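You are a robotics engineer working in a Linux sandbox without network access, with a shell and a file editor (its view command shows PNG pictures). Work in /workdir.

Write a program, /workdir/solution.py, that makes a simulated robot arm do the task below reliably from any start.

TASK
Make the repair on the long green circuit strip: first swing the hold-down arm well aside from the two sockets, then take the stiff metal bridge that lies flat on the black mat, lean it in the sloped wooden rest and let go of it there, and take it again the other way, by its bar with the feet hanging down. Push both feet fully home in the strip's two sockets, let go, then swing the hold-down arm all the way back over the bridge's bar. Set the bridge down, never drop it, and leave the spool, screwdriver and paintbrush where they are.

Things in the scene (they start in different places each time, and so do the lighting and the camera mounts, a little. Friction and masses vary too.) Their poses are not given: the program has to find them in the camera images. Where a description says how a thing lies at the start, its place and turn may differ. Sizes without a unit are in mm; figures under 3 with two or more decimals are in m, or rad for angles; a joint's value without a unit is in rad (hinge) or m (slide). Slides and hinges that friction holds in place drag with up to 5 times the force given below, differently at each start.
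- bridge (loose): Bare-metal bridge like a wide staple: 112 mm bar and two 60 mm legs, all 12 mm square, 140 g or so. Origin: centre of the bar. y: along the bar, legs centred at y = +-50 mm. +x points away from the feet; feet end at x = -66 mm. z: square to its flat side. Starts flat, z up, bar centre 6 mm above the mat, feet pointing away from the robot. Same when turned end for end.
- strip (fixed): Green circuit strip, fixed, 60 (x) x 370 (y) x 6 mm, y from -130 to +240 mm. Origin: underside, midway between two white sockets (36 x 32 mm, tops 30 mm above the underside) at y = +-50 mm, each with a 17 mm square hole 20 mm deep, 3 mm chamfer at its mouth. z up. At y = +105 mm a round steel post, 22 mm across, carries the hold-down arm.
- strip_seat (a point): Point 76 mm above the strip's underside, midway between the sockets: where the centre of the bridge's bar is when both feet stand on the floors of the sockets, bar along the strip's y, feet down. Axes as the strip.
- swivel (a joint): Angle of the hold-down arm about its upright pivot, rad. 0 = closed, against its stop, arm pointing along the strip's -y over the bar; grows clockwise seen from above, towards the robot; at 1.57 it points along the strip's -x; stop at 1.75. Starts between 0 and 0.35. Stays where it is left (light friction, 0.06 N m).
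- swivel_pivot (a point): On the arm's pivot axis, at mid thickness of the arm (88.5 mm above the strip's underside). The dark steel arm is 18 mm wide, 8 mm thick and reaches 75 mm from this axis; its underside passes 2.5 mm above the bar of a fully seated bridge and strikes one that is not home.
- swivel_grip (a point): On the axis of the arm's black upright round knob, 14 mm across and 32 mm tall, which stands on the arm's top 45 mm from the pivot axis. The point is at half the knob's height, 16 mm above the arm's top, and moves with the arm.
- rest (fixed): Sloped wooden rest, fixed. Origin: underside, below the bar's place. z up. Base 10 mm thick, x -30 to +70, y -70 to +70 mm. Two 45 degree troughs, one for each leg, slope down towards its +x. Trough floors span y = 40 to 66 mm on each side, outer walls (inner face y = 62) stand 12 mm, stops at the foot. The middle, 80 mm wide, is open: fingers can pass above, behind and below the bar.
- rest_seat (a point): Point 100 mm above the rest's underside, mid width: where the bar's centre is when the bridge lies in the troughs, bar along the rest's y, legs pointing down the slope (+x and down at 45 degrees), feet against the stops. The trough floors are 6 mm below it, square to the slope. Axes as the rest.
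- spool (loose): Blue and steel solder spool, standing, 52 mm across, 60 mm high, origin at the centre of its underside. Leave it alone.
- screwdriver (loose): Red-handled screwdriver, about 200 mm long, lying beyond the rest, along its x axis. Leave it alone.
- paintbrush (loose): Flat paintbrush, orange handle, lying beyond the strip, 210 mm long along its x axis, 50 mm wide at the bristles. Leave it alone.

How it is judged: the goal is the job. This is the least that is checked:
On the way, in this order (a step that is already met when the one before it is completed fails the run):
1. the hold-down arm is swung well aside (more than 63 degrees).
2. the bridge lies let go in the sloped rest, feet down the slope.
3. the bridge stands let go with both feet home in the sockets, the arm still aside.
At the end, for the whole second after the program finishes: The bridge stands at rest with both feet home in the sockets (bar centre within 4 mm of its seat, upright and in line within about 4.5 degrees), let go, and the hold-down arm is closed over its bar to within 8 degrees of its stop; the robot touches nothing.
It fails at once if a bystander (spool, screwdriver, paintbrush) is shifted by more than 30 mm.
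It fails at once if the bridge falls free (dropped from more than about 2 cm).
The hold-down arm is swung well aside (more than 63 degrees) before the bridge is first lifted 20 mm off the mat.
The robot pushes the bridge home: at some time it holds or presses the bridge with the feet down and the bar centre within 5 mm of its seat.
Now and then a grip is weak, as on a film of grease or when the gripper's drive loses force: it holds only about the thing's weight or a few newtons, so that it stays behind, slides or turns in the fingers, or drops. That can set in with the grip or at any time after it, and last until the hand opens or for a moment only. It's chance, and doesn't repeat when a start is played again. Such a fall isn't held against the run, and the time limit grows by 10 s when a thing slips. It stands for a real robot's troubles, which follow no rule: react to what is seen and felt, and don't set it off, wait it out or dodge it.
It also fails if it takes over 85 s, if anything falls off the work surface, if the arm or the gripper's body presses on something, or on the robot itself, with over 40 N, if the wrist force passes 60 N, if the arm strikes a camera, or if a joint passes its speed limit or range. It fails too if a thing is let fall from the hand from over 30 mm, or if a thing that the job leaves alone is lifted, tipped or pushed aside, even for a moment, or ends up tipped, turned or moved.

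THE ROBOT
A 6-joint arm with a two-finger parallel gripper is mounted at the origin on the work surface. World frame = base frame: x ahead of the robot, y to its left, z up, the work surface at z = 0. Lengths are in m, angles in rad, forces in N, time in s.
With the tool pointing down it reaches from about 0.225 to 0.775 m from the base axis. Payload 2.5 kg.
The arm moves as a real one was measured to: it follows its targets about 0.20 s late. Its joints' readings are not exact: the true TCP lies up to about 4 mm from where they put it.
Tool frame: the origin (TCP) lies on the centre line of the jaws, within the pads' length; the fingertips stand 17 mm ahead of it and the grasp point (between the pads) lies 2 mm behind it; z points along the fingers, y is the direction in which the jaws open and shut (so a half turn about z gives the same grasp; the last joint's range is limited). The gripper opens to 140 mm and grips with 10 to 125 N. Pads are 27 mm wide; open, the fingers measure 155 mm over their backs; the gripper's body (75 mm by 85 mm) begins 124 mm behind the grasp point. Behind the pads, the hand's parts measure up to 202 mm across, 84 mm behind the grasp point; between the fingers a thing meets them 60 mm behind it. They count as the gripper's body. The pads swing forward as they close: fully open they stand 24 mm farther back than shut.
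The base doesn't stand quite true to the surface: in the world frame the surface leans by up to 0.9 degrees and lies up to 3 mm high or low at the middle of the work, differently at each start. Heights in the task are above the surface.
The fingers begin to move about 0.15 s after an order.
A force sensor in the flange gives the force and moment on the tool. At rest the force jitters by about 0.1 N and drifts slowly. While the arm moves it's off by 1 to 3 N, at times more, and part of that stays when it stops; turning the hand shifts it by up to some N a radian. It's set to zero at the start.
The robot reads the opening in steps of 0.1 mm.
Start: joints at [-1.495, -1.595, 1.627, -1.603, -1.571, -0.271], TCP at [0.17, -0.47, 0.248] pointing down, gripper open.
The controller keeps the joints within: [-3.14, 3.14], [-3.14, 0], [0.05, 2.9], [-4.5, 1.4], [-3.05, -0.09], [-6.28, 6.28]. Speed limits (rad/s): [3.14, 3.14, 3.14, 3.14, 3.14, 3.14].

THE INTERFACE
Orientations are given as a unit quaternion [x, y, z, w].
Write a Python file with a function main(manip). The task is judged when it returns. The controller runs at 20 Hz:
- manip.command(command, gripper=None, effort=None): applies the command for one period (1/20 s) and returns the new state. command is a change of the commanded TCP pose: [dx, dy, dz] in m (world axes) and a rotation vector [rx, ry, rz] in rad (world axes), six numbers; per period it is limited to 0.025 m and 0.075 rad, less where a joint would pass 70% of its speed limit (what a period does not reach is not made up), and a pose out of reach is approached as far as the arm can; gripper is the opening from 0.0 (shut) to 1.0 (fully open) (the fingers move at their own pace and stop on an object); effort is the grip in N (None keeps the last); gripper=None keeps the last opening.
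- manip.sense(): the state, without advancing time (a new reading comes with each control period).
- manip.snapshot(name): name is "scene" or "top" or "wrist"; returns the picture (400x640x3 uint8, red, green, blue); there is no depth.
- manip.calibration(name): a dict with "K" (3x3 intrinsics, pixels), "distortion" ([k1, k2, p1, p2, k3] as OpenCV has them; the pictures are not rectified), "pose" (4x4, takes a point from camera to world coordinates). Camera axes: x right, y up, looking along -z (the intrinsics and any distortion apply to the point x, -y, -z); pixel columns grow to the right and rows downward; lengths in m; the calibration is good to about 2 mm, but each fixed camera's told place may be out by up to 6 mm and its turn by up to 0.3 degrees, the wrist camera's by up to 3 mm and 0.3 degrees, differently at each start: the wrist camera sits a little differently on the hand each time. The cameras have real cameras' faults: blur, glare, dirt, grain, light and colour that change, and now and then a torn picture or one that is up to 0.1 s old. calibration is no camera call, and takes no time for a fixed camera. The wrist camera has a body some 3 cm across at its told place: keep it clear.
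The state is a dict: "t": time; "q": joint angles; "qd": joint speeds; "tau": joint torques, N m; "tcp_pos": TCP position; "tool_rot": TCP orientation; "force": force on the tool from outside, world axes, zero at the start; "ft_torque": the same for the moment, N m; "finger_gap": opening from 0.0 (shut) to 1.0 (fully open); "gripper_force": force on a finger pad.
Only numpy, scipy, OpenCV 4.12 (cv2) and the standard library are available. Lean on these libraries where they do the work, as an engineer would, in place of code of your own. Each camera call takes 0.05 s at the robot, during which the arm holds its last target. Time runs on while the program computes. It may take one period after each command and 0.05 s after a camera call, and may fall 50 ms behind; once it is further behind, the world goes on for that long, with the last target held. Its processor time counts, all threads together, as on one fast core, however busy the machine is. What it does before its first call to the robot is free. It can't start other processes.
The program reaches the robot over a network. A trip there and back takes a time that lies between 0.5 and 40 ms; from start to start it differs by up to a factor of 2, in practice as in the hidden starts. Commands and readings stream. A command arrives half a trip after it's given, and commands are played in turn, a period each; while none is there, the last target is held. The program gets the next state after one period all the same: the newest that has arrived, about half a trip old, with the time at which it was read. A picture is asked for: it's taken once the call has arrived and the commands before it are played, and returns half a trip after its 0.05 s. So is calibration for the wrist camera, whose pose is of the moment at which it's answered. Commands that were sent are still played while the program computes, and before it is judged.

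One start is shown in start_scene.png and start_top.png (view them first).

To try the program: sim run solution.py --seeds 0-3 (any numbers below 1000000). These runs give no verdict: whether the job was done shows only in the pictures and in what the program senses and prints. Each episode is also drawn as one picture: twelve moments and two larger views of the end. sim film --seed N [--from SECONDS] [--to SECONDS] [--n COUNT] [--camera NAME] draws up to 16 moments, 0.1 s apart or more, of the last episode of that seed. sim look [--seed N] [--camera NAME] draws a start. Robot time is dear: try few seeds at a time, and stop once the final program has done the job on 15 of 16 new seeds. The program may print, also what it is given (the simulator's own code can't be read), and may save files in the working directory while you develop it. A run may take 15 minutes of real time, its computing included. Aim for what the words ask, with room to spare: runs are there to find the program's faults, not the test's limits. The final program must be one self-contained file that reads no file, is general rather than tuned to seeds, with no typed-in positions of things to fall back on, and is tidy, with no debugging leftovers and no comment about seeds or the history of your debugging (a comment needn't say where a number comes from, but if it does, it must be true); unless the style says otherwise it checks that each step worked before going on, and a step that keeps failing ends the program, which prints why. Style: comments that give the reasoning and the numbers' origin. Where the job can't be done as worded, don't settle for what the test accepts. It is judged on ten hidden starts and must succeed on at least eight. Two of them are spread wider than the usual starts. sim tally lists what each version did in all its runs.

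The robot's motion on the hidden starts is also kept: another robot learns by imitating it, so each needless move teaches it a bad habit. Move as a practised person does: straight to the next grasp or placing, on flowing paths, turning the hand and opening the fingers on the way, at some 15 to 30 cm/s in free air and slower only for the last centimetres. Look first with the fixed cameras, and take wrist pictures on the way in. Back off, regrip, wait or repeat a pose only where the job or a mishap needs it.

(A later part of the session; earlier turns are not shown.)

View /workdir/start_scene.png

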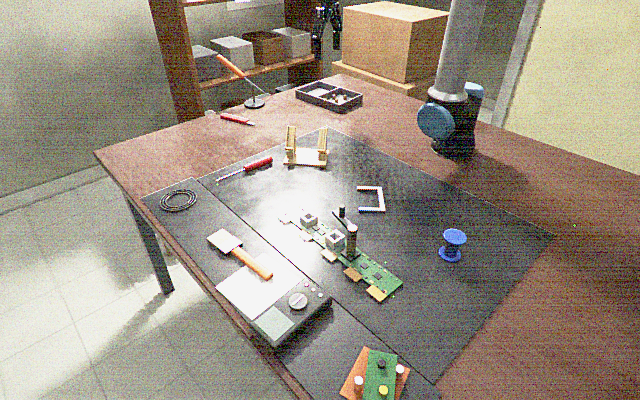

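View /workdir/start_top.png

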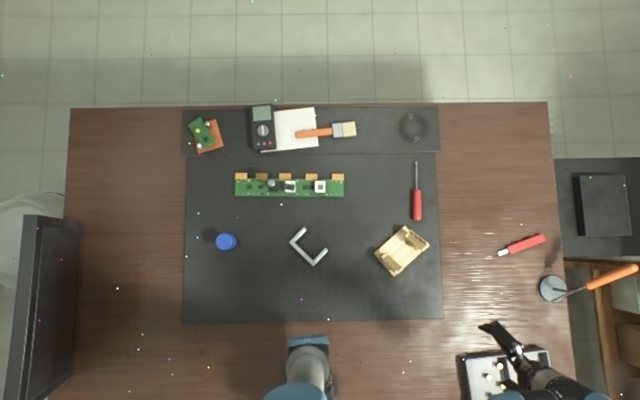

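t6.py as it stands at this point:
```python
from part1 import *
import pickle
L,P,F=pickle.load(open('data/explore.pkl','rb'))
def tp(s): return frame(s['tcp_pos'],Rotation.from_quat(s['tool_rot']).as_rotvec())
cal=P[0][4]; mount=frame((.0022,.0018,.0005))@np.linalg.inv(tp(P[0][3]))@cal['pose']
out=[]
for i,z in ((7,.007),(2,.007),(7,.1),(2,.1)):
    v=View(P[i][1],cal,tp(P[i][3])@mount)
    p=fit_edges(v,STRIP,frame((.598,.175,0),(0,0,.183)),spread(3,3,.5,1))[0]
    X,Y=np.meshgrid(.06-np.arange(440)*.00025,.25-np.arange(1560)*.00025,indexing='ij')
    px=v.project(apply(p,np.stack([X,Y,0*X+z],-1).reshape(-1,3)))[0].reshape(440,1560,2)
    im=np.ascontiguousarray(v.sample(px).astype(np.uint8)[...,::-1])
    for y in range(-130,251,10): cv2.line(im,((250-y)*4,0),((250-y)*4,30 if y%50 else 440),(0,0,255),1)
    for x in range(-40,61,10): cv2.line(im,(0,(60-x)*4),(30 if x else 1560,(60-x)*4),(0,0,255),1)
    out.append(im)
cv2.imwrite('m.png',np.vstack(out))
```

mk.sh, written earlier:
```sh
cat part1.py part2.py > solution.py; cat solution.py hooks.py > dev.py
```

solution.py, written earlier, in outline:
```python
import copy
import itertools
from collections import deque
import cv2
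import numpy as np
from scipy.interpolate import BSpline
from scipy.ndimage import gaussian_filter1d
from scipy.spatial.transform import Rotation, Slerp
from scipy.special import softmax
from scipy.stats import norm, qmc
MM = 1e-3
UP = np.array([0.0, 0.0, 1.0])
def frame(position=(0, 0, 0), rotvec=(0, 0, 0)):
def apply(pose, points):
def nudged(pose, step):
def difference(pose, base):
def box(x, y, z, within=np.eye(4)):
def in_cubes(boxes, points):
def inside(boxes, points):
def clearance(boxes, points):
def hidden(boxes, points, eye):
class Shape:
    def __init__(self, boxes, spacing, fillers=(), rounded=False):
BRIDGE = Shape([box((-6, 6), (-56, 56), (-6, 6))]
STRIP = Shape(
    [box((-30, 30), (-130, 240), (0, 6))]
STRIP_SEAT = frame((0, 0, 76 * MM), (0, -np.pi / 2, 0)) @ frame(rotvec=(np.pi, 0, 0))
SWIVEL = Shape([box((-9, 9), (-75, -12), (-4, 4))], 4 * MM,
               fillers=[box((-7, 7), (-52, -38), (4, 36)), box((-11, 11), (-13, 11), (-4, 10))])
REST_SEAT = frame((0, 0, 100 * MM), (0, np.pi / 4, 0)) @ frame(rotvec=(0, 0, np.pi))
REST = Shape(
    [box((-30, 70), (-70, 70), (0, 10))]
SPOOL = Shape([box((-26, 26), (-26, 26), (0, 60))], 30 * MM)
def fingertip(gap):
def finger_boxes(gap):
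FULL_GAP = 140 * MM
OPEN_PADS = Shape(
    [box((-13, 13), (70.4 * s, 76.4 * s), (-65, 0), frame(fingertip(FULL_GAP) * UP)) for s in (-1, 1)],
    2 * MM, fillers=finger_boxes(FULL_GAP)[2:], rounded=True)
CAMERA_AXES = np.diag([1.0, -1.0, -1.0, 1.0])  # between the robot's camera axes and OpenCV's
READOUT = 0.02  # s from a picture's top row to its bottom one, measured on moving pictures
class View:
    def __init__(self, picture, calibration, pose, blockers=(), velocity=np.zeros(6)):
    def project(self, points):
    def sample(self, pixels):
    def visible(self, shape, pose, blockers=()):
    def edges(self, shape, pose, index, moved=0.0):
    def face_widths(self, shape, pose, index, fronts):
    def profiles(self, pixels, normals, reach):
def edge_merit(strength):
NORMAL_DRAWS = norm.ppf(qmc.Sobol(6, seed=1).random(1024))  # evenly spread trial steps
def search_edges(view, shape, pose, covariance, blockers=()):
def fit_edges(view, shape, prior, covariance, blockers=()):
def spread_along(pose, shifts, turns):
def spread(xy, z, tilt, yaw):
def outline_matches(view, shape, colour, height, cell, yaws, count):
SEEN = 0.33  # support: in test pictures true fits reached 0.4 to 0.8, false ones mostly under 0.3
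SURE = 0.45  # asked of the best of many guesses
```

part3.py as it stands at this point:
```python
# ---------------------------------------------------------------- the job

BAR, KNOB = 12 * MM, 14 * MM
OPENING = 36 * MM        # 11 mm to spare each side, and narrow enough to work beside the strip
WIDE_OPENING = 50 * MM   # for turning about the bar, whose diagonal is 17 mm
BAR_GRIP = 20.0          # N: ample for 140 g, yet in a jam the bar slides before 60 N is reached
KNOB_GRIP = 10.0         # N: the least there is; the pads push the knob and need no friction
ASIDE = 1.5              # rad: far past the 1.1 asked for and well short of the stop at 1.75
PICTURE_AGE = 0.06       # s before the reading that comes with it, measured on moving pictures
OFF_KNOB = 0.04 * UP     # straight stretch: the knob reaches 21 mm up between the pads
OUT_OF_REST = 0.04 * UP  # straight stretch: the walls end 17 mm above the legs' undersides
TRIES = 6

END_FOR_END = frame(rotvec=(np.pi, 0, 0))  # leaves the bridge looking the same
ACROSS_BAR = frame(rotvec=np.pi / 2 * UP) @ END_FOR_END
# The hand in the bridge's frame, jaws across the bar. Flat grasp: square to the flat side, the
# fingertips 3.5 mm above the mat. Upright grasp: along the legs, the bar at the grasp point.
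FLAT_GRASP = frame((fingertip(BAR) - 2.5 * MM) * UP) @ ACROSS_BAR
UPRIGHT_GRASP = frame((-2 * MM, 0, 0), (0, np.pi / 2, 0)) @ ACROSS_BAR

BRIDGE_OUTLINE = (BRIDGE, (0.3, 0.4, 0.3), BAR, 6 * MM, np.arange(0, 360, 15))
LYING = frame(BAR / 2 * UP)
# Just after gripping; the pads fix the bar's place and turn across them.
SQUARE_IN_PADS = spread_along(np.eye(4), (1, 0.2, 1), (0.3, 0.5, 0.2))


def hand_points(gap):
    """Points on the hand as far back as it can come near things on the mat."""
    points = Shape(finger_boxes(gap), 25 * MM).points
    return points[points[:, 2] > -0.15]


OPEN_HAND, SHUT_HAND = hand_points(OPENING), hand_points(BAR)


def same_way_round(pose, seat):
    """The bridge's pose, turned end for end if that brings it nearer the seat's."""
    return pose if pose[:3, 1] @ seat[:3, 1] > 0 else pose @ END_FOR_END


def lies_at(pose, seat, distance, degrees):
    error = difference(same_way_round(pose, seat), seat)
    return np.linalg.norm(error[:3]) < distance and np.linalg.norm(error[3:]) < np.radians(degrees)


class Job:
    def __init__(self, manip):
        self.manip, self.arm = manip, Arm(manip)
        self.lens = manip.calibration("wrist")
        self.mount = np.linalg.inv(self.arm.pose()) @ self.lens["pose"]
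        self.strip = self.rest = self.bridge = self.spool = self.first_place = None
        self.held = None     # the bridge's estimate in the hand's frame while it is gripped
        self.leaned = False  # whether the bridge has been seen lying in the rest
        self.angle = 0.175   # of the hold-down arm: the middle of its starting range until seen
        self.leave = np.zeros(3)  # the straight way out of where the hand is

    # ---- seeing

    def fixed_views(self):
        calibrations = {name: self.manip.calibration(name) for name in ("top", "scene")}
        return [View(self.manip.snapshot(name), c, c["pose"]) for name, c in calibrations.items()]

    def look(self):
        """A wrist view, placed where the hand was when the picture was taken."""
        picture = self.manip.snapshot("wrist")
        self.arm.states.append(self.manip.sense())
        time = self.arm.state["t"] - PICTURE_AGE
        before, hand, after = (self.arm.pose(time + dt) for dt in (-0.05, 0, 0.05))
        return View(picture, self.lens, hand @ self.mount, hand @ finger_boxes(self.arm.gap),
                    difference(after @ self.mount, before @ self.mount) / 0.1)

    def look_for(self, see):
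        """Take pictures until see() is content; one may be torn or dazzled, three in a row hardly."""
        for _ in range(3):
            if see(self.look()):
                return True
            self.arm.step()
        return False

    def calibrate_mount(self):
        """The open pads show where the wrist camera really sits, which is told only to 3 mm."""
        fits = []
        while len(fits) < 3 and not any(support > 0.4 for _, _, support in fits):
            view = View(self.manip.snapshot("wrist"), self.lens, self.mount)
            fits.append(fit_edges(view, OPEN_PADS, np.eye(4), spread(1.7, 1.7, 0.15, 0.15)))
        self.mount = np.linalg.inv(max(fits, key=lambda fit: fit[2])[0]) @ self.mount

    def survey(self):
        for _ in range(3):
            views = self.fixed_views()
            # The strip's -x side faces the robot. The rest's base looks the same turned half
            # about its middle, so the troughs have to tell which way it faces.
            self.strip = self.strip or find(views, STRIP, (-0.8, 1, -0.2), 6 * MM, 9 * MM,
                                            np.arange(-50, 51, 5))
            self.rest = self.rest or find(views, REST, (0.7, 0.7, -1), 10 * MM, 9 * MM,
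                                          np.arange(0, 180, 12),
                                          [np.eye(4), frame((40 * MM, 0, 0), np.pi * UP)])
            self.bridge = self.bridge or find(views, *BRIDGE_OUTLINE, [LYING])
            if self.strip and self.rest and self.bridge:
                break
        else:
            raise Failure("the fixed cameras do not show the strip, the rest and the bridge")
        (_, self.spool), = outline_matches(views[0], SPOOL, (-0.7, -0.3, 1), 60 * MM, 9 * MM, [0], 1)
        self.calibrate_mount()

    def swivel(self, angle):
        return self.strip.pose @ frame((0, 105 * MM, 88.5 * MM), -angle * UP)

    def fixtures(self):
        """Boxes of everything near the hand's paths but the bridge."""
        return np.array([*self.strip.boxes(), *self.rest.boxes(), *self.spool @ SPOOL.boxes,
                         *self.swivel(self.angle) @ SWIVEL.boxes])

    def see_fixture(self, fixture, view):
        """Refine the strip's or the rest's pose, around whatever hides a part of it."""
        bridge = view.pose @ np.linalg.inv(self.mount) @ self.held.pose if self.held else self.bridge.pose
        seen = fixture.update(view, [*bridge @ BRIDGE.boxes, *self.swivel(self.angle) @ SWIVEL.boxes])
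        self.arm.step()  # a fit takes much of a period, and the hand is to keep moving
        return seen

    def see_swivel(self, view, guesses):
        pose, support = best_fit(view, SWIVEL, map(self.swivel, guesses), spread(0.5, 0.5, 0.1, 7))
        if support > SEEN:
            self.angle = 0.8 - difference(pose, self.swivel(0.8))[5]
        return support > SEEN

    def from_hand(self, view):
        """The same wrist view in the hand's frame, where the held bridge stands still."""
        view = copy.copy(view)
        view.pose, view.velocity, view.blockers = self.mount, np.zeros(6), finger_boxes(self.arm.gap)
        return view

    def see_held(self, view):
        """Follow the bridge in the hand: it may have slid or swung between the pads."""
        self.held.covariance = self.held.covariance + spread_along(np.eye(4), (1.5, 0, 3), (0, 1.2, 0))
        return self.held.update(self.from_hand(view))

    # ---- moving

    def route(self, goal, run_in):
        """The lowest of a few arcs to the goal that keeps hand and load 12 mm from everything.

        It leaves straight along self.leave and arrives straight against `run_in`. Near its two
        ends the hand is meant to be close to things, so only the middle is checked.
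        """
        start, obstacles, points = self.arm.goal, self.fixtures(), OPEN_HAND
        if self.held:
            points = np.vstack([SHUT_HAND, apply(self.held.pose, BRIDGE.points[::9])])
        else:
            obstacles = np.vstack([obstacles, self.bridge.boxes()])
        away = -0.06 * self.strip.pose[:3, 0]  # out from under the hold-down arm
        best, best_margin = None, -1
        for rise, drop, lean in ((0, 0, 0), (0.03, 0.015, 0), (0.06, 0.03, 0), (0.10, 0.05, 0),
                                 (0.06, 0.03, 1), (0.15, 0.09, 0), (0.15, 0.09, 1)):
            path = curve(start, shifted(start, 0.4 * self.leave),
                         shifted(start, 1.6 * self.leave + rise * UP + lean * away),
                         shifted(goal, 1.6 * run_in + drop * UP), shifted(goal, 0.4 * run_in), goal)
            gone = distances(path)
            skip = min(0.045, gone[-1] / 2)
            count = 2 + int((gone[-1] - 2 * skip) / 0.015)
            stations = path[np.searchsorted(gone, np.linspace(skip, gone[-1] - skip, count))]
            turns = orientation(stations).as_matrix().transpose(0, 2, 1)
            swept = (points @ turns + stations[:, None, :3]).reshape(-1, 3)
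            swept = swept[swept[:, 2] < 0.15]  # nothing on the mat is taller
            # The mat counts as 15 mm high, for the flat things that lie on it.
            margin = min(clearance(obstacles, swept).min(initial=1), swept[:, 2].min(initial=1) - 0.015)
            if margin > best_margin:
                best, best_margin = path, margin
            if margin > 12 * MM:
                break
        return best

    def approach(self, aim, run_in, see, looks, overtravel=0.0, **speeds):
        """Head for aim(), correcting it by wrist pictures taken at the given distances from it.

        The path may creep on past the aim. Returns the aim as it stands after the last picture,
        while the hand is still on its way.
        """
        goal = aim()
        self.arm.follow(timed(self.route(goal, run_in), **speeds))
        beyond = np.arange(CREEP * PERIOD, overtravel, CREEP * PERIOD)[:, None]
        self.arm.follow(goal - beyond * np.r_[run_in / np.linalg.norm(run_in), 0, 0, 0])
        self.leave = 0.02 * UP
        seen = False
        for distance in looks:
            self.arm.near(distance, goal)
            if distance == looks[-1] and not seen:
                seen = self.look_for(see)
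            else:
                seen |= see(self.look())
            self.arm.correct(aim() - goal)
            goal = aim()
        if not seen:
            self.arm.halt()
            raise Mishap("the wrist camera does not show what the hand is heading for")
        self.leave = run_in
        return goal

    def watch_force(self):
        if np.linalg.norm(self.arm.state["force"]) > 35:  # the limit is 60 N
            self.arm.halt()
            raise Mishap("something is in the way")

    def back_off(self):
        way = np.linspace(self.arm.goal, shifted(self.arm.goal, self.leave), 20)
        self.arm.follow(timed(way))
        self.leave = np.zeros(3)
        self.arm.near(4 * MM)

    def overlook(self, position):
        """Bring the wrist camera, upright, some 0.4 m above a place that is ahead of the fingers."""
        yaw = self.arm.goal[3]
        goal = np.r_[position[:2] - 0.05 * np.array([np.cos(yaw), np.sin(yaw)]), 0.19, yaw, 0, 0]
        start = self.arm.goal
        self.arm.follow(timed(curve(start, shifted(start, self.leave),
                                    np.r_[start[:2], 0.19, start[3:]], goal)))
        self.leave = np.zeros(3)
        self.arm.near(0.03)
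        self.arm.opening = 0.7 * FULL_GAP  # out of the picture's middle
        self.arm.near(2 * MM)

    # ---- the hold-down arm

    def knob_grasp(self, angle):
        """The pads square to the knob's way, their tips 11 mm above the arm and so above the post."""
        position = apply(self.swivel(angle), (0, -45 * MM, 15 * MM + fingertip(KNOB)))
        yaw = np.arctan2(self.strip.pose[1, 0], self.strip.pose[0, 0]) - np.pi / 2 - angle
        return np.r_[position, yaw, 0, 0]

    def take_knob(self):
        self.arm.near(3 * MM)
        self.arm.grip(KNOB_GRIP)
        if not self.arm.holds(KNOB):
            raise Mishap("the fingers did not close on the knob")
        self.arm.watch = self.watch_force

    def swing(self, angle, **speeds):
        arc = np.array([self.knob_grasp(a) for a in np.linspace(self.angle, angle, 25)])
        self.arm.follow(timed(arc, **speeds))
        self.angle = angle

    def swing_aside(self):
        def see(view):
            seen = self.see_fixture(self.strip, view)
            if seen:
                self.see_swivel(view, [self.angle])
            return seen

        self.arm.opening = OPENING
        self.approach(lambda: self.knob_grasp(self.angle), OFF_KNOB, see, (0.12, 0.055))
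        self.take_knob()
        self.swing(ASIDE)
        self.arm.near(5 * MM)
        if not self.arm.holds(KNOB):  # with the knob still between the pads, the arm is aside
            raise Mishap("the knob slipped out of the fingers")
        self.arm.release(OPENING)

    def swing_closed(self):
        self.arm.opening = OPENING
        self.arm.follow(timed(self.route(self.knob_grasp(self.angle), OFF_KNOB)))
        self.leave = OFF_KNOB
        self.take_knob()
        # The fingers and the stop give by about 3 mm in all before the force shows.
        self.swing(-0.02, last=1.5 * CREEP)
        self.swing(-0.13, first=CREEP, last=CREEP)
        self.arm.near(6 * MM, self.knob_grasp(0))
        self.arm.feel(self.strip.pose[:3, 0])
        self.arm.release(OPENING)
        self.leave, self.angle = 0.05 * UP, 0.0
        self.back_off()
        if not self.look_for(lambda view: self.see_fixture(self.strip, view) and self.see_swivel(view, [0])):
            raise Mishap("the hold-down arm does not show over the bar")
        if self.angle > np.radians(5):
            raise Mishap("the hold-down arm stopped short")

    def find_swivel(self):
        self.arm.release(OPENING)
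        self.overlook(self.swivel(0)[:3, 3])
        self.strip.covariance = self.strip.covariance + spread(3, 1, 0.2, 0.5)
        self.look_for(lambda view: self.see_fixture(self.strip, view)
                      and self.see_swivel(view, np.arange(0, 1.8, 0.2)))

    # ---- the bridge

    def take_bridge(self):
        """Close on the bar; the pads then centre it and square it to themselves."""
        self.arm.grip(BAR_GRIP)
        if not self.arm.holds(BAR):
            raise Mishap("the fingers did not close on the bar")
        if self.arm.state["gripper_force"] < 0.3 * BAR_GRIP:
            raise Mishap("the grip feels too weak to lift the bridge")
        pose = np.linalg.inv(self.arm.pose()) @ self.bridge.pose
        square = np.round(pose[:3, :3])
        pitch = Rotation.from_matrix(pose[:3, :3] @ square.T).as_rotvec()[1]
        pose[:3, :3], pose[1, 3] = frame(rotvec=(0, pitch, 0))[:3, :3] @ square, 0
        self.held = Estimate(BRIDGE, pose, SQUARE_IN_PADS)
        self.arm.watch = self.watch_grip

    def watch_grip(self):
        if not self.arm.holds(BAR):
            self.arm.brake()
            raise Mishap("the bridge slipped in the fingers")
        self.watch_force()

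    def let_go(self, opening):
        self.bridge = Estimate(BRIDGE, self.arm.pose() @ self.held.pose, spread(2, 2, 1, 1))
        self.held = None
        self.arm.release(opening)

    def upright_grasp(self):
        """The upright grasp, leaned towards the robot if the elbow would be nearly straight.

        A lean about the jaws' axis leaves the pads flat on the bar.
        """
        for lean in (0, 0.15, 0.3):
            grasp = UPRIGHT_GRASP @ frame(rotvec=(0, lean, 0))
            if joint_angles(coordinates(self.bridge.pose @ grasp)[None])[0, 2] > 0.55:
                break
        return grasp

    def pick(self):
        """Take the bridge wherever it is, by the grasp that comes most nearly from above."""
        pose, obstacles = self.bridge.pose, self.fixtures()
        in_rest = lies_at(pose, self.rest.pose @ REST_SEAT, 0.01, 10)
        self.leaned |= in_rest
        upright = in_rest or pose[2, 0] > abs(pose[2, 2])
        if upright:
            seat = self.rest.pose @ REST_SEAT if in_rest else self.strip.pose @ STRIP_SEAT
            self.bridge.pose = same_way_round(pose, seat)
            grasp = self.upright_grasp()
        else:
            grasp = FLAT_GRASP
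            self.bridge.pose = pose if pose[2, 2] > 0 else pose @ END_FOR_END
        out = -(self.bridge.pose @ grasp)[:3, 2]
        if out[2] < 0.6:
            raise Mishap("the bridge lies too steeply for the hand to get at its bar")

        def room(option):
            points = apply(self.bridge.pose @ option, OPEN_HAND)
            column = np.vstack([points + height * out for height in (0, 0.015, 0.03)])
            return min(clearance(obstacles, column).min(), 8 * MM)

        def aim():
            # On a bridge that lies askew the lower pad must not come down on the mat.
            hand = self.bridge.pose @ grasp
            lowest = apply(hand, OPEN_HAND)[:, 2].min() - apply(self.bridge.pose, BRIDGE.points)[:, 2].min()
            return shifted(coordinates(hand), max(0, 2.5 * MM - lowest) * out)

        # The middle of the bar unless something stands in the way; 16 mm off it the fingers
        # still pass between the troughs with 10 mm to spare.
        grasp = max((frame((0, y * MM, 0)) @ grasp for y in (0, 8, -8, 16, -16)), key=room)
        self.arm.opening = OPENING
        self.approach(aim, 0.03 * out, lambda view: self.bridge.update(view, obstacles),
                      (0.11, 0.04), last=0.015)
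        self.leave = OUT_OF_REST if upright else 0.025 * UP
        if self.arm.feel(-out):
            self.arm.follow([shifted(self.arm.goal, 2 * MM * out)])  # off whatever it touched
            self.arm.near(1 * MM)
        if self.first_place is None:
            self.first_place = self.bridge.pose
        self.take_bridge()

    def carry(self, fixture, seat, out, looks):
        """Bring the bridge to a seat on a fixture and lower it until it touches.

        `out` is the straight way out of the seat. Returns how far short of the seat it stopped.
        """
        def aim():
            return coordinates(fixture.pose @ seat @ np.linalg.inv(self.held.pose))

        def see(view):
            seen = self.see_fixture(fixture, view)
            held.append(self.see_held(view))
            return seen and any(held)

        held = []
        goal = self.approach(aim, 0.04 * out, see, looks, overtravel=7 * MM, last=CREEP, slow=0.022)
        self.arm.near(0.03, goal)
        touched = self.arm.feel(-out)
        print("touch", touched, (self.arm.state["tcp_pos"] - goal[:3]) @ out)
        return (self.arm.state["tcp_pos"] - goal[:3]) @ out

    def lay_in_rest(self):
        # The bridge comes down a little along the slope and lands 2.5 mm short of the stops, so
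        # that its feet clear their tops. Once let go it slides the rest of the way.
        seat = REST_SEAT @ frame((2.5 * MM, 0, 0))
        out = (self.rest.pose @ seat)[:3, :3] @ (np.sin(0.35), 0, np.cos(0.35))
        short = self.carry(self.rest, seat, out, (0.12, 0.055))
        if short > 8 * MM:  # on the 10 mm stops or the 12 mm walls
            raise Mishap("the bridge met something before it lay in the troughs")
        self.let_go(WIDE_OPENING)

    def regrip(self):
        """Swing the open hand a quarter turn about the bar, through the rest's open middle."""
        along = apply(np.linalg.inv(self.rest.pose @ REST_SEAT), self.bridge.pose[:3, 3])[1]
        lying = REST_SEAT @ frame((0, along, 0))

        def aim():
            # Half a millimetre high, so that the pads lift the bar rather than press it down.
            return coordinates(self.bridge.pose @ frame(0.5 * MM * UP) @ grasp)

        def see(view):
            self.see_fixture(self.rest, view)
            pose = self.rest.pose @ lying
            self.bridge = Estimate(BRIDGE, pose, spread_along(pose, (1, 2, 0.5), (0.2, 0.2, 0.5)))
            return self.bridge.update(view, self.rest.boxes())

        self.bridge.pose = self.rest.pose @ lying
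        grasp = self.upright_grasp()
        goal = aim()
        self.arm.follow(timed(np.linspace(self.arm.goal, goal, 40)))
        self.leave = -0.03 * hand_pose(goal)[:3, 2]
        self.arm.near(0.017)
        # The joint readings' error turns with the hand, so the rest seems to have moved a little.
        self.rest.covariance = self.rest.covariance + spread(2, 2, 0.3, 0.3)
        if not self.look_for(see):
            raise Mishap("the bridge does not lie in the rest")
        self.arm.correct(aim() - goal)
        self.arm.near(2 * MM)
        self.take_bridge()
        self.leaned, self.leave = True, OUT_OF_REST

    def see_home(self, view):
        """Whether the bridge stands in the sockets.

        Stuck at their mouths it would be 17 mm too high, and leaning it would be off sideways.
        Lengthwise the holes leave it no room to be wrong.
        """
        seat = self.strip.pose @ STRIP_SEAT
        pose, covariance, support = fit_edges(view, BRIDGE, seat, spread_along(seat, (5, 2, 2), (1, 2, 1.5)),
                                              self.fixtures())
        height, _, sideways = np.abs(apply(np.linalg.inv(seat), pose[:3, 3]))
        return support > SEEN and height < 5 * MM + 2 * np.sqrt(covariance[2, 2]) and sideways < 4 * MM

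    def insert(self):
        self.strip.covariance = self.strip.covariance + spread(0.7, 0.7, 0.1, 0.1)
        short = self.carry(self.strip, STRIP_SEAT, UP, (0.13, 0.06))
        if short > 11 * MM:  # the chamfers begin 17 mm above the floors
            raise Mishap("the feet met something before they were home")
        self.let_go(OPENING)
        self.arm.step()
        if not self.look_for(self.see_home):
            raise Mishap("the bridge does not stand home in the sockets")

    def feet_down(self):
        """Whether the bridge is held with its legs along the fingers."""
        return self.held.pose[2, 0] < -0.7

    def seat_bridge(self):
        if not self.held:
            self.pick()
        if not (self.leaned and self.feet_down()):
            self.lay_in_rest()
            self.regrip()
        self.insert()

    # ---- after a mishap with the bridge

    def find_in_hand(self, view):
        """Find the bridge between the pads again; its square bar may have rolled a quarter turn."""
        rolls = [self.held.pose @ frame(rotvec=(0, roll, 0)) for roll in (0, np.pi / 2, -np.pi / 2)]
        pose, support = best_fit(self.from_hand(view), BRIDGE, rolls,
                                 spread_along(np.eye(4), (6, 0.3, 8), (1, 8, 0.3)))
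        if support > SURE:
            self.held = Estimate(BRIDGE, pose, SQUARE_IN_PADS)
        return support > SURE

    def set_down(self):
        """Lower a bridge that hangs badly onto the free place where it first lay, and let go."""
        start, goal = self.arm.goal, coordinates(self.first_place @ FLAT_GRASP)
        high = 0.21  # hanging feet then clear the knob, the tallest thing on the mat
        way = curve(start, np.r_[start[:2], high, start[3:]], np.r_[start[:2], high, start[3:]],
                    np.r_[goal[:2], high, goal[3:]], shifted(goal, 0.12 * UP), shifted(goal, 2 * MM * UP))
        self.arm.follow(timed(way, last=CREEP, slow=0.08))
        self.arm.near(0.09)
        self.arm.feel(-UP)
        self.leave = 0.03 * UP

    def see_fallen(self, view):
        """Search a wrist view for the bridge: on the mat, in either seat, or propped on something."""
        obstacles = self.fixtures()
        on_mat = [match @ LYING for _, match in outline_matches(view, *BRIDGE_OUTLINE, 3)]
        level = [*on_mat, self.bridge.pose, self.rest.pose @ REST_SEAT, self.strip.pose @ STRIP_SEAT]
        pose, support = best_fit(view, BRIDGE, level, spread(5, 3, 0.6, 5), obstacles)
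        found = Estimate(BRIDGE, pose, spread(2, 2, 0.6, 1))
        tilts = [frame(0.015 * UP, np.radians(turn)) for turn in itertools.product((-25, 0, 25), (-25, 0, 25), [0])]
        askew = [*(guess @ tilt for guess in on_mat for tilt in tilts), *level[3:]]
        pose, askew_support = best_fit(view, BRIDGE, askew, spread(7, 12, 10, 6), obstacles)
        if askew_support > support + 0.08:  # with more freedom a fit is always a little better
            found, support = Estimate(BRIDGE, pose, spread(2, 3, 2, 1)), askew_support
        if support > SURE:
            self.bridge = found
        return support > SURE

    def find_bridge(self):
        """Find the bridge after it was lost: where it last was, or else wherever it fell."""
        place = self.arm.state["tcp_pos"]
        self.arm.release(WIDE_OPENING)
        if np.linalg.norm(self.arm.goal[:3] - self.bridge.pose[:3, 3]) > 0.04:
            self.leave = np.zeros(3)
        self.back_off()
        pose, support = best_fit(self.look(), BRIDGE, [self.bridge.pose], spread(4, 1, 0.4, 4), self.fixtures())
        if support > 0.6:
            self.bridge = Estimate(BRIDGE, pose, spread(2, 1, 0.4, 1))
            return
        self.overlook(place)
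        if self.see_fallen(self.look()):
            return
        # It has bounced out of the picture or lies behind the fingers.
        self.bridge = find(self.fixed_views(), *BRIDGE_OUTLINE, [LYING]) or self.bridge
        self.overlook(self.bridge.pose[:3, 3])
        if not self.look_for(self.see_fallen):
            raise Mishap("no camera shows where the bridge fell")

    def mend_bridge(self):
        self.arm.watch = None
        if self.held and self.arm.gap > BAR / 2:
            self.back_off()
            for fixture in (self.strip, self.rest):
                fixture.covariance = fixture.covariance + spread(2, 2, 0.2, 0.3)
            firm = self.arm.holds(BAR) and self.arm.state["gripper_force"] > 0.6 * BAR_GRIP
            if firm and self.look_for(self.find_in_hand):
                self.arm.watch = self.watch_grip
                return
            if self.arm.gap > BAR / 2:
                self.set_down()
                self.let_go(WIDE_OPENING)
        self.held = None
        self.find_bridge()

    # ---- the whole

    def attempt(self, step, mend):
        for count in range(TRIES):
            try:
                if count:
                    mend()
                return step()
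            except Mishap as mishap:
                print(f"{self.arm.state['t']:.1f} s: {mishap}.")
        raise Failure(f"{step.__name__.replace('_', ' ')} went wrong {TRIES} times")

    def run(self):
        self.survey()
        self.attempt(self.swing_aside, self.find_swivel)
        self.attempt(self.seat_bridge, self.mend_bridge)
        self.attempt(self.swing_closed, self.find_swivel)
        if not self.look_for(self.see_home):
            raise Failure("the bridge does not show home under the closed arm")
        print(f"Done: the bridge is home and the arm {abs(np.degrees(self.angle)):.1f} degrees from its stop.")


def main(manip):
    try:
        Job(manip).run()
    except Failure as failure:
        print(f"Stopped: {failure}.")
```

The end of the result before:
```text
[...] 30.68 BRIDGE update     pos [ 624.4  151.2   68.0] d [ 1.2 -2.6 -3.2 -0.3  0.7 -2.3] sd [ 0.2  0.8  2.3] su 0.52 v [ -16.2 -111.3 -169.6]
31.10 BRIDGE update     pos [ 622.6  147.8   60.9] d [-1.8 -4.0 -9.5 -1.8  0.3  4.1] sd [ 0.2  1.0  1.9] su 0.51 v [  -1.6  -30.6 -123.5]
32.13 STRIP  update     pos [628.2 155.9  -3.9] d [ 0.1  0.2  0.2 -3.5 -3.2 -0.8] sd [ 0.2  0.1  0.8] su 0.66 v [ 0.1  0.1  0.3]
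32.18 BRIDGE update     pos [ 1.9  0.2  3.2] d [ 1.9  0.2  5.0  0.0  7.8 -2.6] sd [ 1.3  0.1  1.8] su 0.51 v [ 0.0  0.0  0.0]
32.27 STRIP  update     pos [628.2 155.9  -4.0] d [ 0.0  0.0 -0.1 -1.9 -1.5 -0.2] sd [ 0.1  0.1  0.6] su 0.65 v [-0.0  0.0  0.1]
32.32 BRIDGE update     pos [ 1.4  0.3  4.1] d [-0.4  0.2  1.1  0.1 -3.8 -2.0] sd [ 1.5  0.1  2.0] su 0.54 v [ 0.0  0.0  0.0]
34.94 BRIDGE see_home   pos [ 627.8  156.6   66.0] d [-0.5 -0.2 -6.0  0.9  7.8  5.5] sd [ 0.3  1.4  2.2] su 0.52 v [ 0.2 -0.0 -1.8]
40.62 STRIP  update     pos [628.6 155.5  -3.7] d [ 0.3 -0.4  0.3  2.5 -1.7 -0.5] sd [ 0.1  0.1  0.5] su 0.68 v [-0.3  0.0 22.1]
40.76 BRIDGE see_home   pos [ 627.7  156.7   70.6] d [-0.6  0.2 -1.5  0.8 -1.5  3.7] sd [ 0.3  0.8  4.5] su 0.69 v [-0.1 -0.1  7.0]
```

```bash
cd /workdir && cat > st.py <<'E'
import pickle,glob,os,numpy as np,sys
np.set_printoptions(precision=1,suppress=True,linewidth=220)
for f in sorted(glob.glob('data/r_*'),key=os.path.getmtime)[-int(sys.argv[1]):]:
    D=pickle.load(open(f,'rb'));m=D['marks'];o={}
    for x in D['fits']:
        st=[n for n,t in m if t<=x['t']+1e-6][-1]
        if x['by'] in('update','see_home') or x['name']=='SWIVEL':
            k=st[:6]+':'+(x['name'][:3] if np.linalg.norm(x['prior'][:3,3])>.1 else 'held')
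            o.setdefault(k,[]).append('%d'%(100*x['res'][2]))
    print(f[5:],'  '.join(k+' '+','.join(v) for k,v in o.items()))
E
python3 st.py 16
```

```text
r_2141111.pkl swing_:STR 90,86  swing_:SWI 0,86  pick_f:BRI 75,98
r_2142021.pkl swing_:STR 90,86  swing_:SWI 0,88  pick_f:BRI 86,98  lay_in:RES 75,86  lay_in:held 62,79  regrip:RES 80  regrip:BRI 90  insert:STR 95,91  insert:held 69,92
r_2146790.pkl swing_:STR 63,67,68  swing_:SWI 0,34,50  pick:BRI 78,71  lay_in:RES 57,65  lay_in:held 57,75  regrip:RES 66  regrip:BRI 57  insert:STR 66,72  insert:held 79,68
r_2146815.pkl swing_:STR 61,60,64  swing_:SWI 52,33,47  pick:BRI 63,75  lay_in:RES 52,58  lay_in:held 47,60  regrip:RES 60  regrip:BRI 47  insert:STR 60,64  insert:held 69,54
r_2147012.pkl swing_:STR 59,65  swing_:SWI 0,49,4,6,6,0,6,3  pick:BRI 78,72  lay_in:RES 47,56  lay_in:held 45,54  regrip:RES 58  regrip:BRI 73  insert:STR 65,67  insert:held 74,67  find_s:STR 72,71  find_s:SWI 65,65,65,14,18,15,61,61,62,13,14,14
r_2151014.pkl swing_:STR 57,66,71  swing_:SWI 34,50,47  pick:BRI 79,70  lay_in:RES 54,51  lay_in:held 51,52  regrip:RES 60  regrip:BRI 76  insert:STR 62,69  insert:held 74,65
r_2151052.pkl swing_:STR 57,64,60  swing_:SWI 69,52,53  pick:BRI 77,79  lay_in:RES 47,67  lay_in:held 47,40  regrip:RES 61  regrip:BRI 74  insert:STR 60,65  insert:held 63,64
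r_2151059.pkl swing_:STR 60,64,69  swing_:SWI 0,42,41  pick:BRI 71,65  lay_in:RES 54,49  lay_in:held 44,50  regrip:RES 58  regrip:BRI 74  insert:STR 55,64  insert:held 74,72
r_2151153.pkl swing_:STR 64,69,73  swing_:SWI 50,54,52  pick:BRI 63,82,78,64  lay_in:RES 47,55  lay_in:held 46,58  regrip:RES 54  regrip:BRI 62  insert:STR 63,67  insert:held 73,78
r_2151468.pkl swing_:STR 60,63,71  swing_:SWI 0,45,53  pick:BRI 75,73  lay_in:RES 40,49  lay_in:held 51,50  regrip:RES 58  regrip:BRI 77  insert:STR 61,69  insert:held 71,69
r_2153891.pkl swing_:STR 59,61,64  swing_:SWI 0,43,45  pick:BRI 67,81,80,70  lay_in:RES 50,54  lay_in:held 56,66  regrip:RES 55  regrip:BRI 41  insert:STR 62,63  insert:held 55,63  swing_:BRI 62,69
r_2154419.pkl swing_:STR 67,66  swing_:SWI 0,59  pick:BRI 75,80,63,65,73  lay_in:RES 62,64  lay_in:held 54,26  regrip:RES 65  regrip:BRI 35
r_2154548.pkl swing_:STR 60,67,67  swing_:SWI 41,40,49  pick:BRI 67,78,50,59,51,51  lay_in:RES 51,53,59,55  lay_in:held 44,39,70,73  regrip:RES 67  regrip:BRI 64  insert:STR 65,65  insert:held 50,53  swing_:BRI 52,69
r_2155072.pkl swing_:STR 64,67,70  swing_:SWI 78,66,64  pick:BRI 73,75,65,61,83,72  lay_in:RES 56,57,61  lay_in:held 58,53,57  regrip:RES 61  regrip:BRI 58  insert:STR 65,72  insert:held 61,67  swing_:BRI 66,77
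r_2155104.pkl swing_:STR 63,67,69  swing_:SWI 31,49,48  pick:BRI 72,84,62,60,62,73  lay_in:RES 44,52,50,58,58  lay_in:held 44,68,59,53,52  regrip:RES 66,66  regrip:BRI 69,67  insert:STR 67,68  insert:held 68,72  swing_:BRI 75,78
```

```bash
cd /workdir && cp part3.py part3_old.py && python3 - <<'E'
s=open('part3.py').read()
def rep(a,b):
    global s
    assert s.count(a)==1,(s.count(a),a)
    s=s.replace(a,b)
rep('''BAR_GRIP = 20.0          # N: ample for 140 g, yet in a jam the bar slides before 60 N is reached''',
    '''BAR_GRIP = 15.0          # N: ample for 140 g, yet in a jam the bar slides well before 60 N''')
rep('''UPRIGHT_GRASP = frame((-2 * MM, 0, 0), (0, np.pi / 2, 0)) @ ACROSS_BAR
''','''UPRIGHT_GRASP = frame((-2 * MM, 0, 0), (0, np.pi / 2, 0)) @ ACROSS_BAR
# For a bridge that has fallen where the hand cannot get at its bar.
LEG_GRASPS = [frame((x * MM, y * MM, 0), np.pi / 2 * UP) @ FLAT_GRASP for x in (-36, -54) for y in (-50, 50)]
''')
rep('''    points = Shape(finger_boxes(gap), 25 * MM).points''','''    points = Shape(finger_boxes(gap), 25 * MM).points''')
rep('''class Job:
''','''def roomiest(options, room, enough):
    """The first option that has enough room, or else the one with most; and its room."""
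    tried = []
    for option in options:
        tried.append((option, room(option)))
        if tried[-1][1] >= enough:
            break
    return max(tried, key=lambda pair: pair[1])


class Job:
''')
a=s.index("        away = -0.06 * self.strip"); b=s.index("    def approach(")
s=s[:a]+'''        away = -0.06 * self.strip.pose[:3, 0]  # out from under the hold-down arm

        def arc(rise, drop, lean):
            return curve(start, shifted(start, 0.4 * self.leave),
                         shifted(start, 1.6 * self.leave + rise * UP + lean * away),
                         shifted(goal, 1.6 * run_in + drop * UP), shifted(goal, 0.4 * run_in), goal)

        def room(path):
            gone = distances(path)
            skip = min(0.045, gone[-1] / 2)
            count = 2 + int((gone[-1] - 2 * skip) / 0.015)
            stations = path[np.searchsorted(gone, np.linspace(skip, gone[-1] - skip, count))]
            turns = orientation(stations).as_matrix().transpose(0, 2, 1)
            swept = (points @ turns + stations[:, None, :3]).reshape(-1, 3)
            swept = swept[swept[:, 2] < 0.15]  # nothing on the mat is taller
            # The mat counts as 15 mm high, for the flat things that lie on it.
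            return min(clearance(obstacles, swept).min(initial=1), swept[:, 2].min(initial=1) - 0.015)

        shapes = ((0, 0, 0), (0.03, 0.015, 0), (0.06, 0.03, 0), (0.10, 0.05, 0),
                  (0.06, 0.03, 1), (0.15, 0.09, 0), (0.15, 0.09, 1))
        return roomiest(itertools.starmap(arc, shapes), room, 12 * MM)[0]

'''+s[b:]
rep('''            if distance == looks[-1] and not seen:
''','''            # What is held may turn in the fingers at any time, so it has to show in the last picture.
            if distance == looks[-1] and (self.held or not seen):
''')
rep('''            raise Mishap("the wrist camera does not show what the hand is heading for")''',
'''            raise Mishap("the wrist camera does not show things where they should be")''')
rep('''        """Close on the bar; the pads then centre it and square it to themselves."""''',
'''        """Close on the bar (or a leg); the pads then centre it and square it to themselves."""''')
rep('''        pose[:3, :3], pose[1, 3] = frame(rotvec=(0, pitch, 0))[:3, :3] @ square, 0
''','''        pose[:3, :3] = frame(rotvec=(0, pitch, 0))[:3, :3] @ square
        pose[1, 3] = 50 * MM * np.round(pose[1, 3] / (50 * MM))  # the legs are 50 mm off the middle
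''')
a=s.index("    def pick(self):"); b=s.index("    def lay_in_rest(")
s=s[:a]+'''    def free_grasp(self, grasps, out):
        """The first of the grasps that leaves the hand room on its way in against `out`."""
        obstacles, rest_edges = self.fixtures(), apply(self.rest.pose, REST.points)

        def room(grasp):
            hands = [frame(height * out) @ self.bridge.pose @ grasp for height in (0.003, 0.02, 0.04)]
            # Both ways round, since a trough's corner could pass between the hand's points.
            return min(min(clearance(obstacles, apply(hand, OPEN_HAND)).min(),
                           clearance(hand @ finger_boxes(OPENING), rest_edges).min() + 4 * MM * (hand is hands[0]))
                       for hand in hands)

        grasp, margin = roomiest(grasps, room, 5 * MM)
        if margin < 1.5 * MM:
            raise Mishap("there is no room for the hand where the bridge lies")
        return grasp

    def way_off_mat(self):
        """Straight up, unless the bridge has fallen under a trough: then out from under it first."""
        obstacles = self.fixtures()
        points = np.vstack([apply(self.bridge.pose, BRIDGE.points[::3]), apply(self.arm.pose(), SHUT_HAND)])

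        def room(way):
            stations = np.array([0.4 * way, 0.7 * way, way, way + 0.02 * UP, way + 0.04 * UP])
            return clearance(obstacles, (points + stations[:, None]).reshape(-1, 3)).min()

        sideways = [np.r_[0.07 * np.cos(a), 0.07 * np.sin(a), 0.015] for a in np.arange(12) * np.pi / 6]
        return roomiest([0.025 * UP, *sideways], room, 4 * MM)[0]

    def pick(self):
        """Take the bridge wherever it is, by the grasp that comes most nearly from above."""
        pose, obstacles = self.bridge.pose, self.fixtures()
        in_rest = lies_at(pose, self.rest.pose @ REST_SEAT, 0.01, 10)
        self.leaned |= in_rest
        upright = in_rest or pose[2, 0] > abs(pose[2, 2])
        if upright:
            seat = self.rest.pose @ REST_SEAT if in_rest else self.strip.pose @ STRIP_SEAT
            self.bridge.pose = same_way_round(pose, seat)
            grasp = self.upright_grasp()
        else:
            grasp = FLAT_GRASP
            self.bridge.pose = pose if pose[2, 2] > 0 else pose @ END_FOR_END
        out = -(self.bridge.pose @ grasp)[:3, 2]
        if out[2] < 0.6:
            raise Mishap("the bridge lies too steeply for the hand to get at its bar")
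        # The middle of the bar unless something stands in the way; 16 mm off it the fingers
        # still pass between the troughs with 10 mm to spare.
        along_bar = [frame((0, y * MM, 0)) @ grasp for y in (0, 8, -8, 16, -16)]
        grasp = self.free_grasp(along_bar if upright else along_bar + LEG_GRASPS, out)

        def aim():
            # On a bridge that lies askew the lower pad must not come down on the mat.
            hand = self.bridge.pose @ grasp
            lowest = apply(hand, OPEN_HAND)[:, 2].min() - apply(self.bridge.pose, BRIDGE.points)[:, 2].min()
            return shifted(coordinates(hand), max(0, 2.5 * MM - lowest) * out)

        self.arm.opening = OPENING
        self.approach(aim, 0.03 * out, lambda view: self.bridge.update(view, obstacles),
                      (0.11, 0.04), last=0.015)
        if self.arm.feel(-out):
            self.arm.follow([shifted(self.arm.goal, 2 * MM * out)])  # off whatever it touched
            self.arm.near(1 * MM)
        if self.first_place is None:
            self.first_place = self.bridge.pose
        self.take_bridge()
        self.leave = OUT_OF_REST if upright else self.way_off_mat()

    def carry(self, fixture, seat, out, looks):
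        """Bring the bridge to a seat on a fixture and lower it until it touches.

        `out` is the straight way out of the seat. Returns how far short of the seat it stopped.
        The camera looks along the fingers and so can misjudge by a centimetre how deep the bridge
        sits in them: the hand creeps on by up to 18 mm until it feels the seat. If it never does,
        the seated bridge has slid in a weak grip.
        """
        def aim():
            return coordinates(fixture.pose @ seat @ np.linalg.inv(self.held.pose))

        def see(view):
            sightings.append(self.see_fixture(fixture, view))
            return self.see_held(view) and any(sightings)

        sightings = []
        goal = self.approach(aim, 0.04 * out, see, looks, overtravel=18 * MM, last=CREEP, slow=0.022)
        self.arm.near(0.03, goal)
        self.arm.feel(-out)
        return (self.arm.state["tcp_pos"] - goal[:3]) @ out

'''+s[b:]
rep('''    def seat_bridge(self):
        if not self.held:
            self.pick()
''','''    def by_leg(self):
        return abs(self.held.pose[1, 3]) > 25 * MM

    def seat_bridge(self):
        if not self.held:
            self.pick()
        if self.by_leg():
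            self.put_back()
            self.pick()
''')
rep('''    def set_down(self):''','''    def put_back(self):
        """Carry the bridge by its leg to the free place where it first lay."""
        goal = shifted(coordinates(self.first_place @ np.linalg.inv(self.held.pose)), -4 * MM * UP)
        self.arm.follow(timed(self.route(goal, 0.04 * UP), last=CREEP, slow=0.03))
        self.arm.near(0.03)
        self.leave = 0.03 * UP
        self.arm.feel(-UP)
        self.let_go(OPENING)

    def set_down(self):''')
rep('''clearance(hand @ finger_boxes(OPENING), rest_edges).min() + 4 * MM * (hand is hands[0]))
                       for hand in hands)''','''clearance(hand @ finger_boxes(OPENING), rest_edges).min()) for hand in hands)''')
open('part3.py','w').write(s)
E
sh mk.sh
cat > t6.py <<'E'
from solution import *
import pickle,time
np.set_printoptions(precision=1,suppress=True,linewidth=200)
D=pickle.load(open('data/r_2154419.pkl','rb'))
def last(n,t): return [x for x in D['fits'] if x['name']==n and x['t']<t and x['by']=='update'][-1]['res'][0]
class J(Job):
    def __init__(s): pass
j=J();j.strip=Estimate(STRIP,last('STRIP',30),0);j.rest=Estimate(REST,last('REST',30),0);j.spool=frame((.4,.4,0));j.angle=1.5
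class A: pass
j.arm=A()
def test(p,show=True):
    j.bridge=Estimate(BRIDGE,p if p[2,2]>0 else p@END_FOR_END,0);out=j.bridge.pose[:3,2]
    t=time.process_time()
    try: g=j.free_grasp([frame((0,y*MM,0))@FLAT_GRASP for y in(0,8,-8,16,-16)]+LEG_GRASPS,out)
    except Mishap as e:
        if show: print(e)
        return 'none'
    t1=time.process_time();j.arm.pose=lambda:j.bridge.pose@g
    w=j.way_off_mat()
    if show: print(g[:3,3]*1e3,w*1e3,'%.3f %.3f'%(t1-t,time.process_time()-t1))
    return ('leg' if g[0,3]<-.02 else 'bar')+(' up' if w[0]==0 else ' side')
for t in(9,14.5,26): test(last('BRIDGE',t))
import collections
r=np.random.default_rng(0);c=collections.Counter()
while sum(c.values())<300:
    p=j.rest.pose@frame((r.uniform(-.12,.16),r.uniform(-.15,.15),.006),UP*r.uniform(0,6.3))
    P=apply(p,BRIDGE.points);B=np.array(j.rest.boxes())
    if clearance(B,P).min()==0:
        p=frame(.0102*UP)@p;P=apply(p,BRIDGE.points)
        if clearance(B[1:],P).min()==0: continue
    if clearance(B,P).min()>.02: continue
    c[test(p,False)]+=1
print(c)
E
OPENBLAS_NUM_THREADS=1 python3 t6.py
```

```text
[ 0.   0.  14.5] [ 0.  0. 25.] 0.003 0.004
[-36.  -50.   14.5] [35.  60.6 15. ] 0.016 0.007
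[-36.   50.   14.5] [35.  60.6 15. ] 0.018 0.024
Counter({'bar up': 175, 'bar side': 75, 'leg up': 20, 'none': 18, 'leg side': 12})
```

```bash
cd /workdir && python3 - <<'E'
s=open('part3.py').read()
def rep(a,b):
    global s
    assert s.count(a)==1,(s.count(a),a)
    s=s.replace(a,b)
a=s.index("    def way_off_mat(self):"); b=s.index("    def pick(self):")
s=s[:a]+'''    def draw_out(self):
        """If the bridge has fallen under a trough, draw it out, as nearly the way it came as can be."""
        obstacles = self.fixtures()
        points = np.vstack([apply(self.bridge.pose, BRIDGE.points[::3]), apply(self.arm.pose(), SHUT_HAND)])

        def room(way):
            stations = np.array([0.4 * way, 0.7 * way, way, way + 0.02 * UP, way + 0.04 * UP])
            return clearance(obstacles, (points + stations[:, None]).reshape(-1, 3)).min()

        x, y, _ = self.first_place[:3, 3] - self.rest.pose[:3, 3]
        bearings = np.arctan2(y, x) + np.radians(sorted(range(-150, 181, 30), key=abs))
        sideways = [np.array([0.07 * np.cos(b), 0.07 * np.sin(b), 0.015]) for b in bearings]
        way, _ = roomiest([OFF_MAT, *sideways], room, 4 * MM)
        if way is not OFF_MAT:
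            self.leave = way
            self.back_off()

'''+s[b:]
rep('''        if self.first_place is None:
            self.first_place = self.bridge.pose
        self.take_bridge()
        self.leave = OUT_OF_REST if upright else self.way_off_mat()
''','''        if self.first_place is None:
            self.first_place = self.bridge.pose
        self.take_bridge()
        if not upright and np.linalg.norm(self.bridge.pose[:3, 3] - self.first_place[:3, 3]) > 0.02:
            self.draw_out()
        self.leave = OUT_OF_REST if upright else OFF_MAT
''')
rep('''OUT_OF_REST = 0.04''','''OFF_MAT = 0.025 * UP     # straight stretch: then the bridge is above the flat things\nOUT_OF_REST = 0.04''')
rep('''"""If the bridge has fallen under a trough, draw it out, as nearly the way it came as can be."""''','''"""If the bridge has fallen under a trough, draw it out sideways, towards the free mat."""''')
open('part3.py','w').write(s)
o=open('off.py').read()
if 'GR=' not in o:
    o=o.replace("S.print=","""_fg=Job.free_grasp
def fg(s,g,o):
    r=_fg(s,g,o)
    if r is not g[0]: print('GR=',r[:3,3]*1e3,apply(np.linalg.inv(s.strip.pose),s.bridge.pose[:3,3]))
    return r
Job.free_grasp=fg
S.print=""")
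    open('off.py','w').write(o)
E
sh mk.sh; OPENBLAS_NUM_THREADS=1 python3 off.py
cat >> t6.py <<'E'
E
python3 - <<'E'
import sys; sys.path.insert(0,'/workdir')
exec(open('/workdir/t6.py').read().split('def test')[0].replace("'data/","'/workdir/data/"))
for seat in (j.rest.pose@REST_SEAT,j.strip.pose@STRIP_SEAT):
  for dy in (0,.005,-.005):
    j.bridge=Estimate(BRIDGE,seat@frame((0,dy,0)),0);g=j.upright_grasp();out=-(seat@g)[:3,2]
    print(j.free_grasp([frame((0,y*MM,0))@g for y in(0,8,-8,16,-16)],out)[:3,3]*1e3)
E
```

```text
[[ 0.   -0.    0.    1.57  3.14  1.57]
 [-0.   -0.    0.    1.57  2.54  1.57]]
speed [1.25 1.17 1.79 1.8  1.25 1.81] min [-1.53 -1.95  0.46 -3.11 -2.36 -1.36] max [ 0.3  -0.56  2.64 -0.78 -0.79  3.63] clear [[ 9.39  8.7   7.46 22.97  5.26  4.36]
 [ 9.64  9.48 21.3  24.89  5.41  4.36]
 [10.21 10.63 27.8  25.51  5.64  4.37]] mouth 0.35148871671644016 t 25.815937500000235
[-2.  0.  0.]
[-2.  0.  0.]
[-2.  0.  0.]
[-2.  0.  0.]
[-2.  0.  0.]
[-2.  0.  0.]
```

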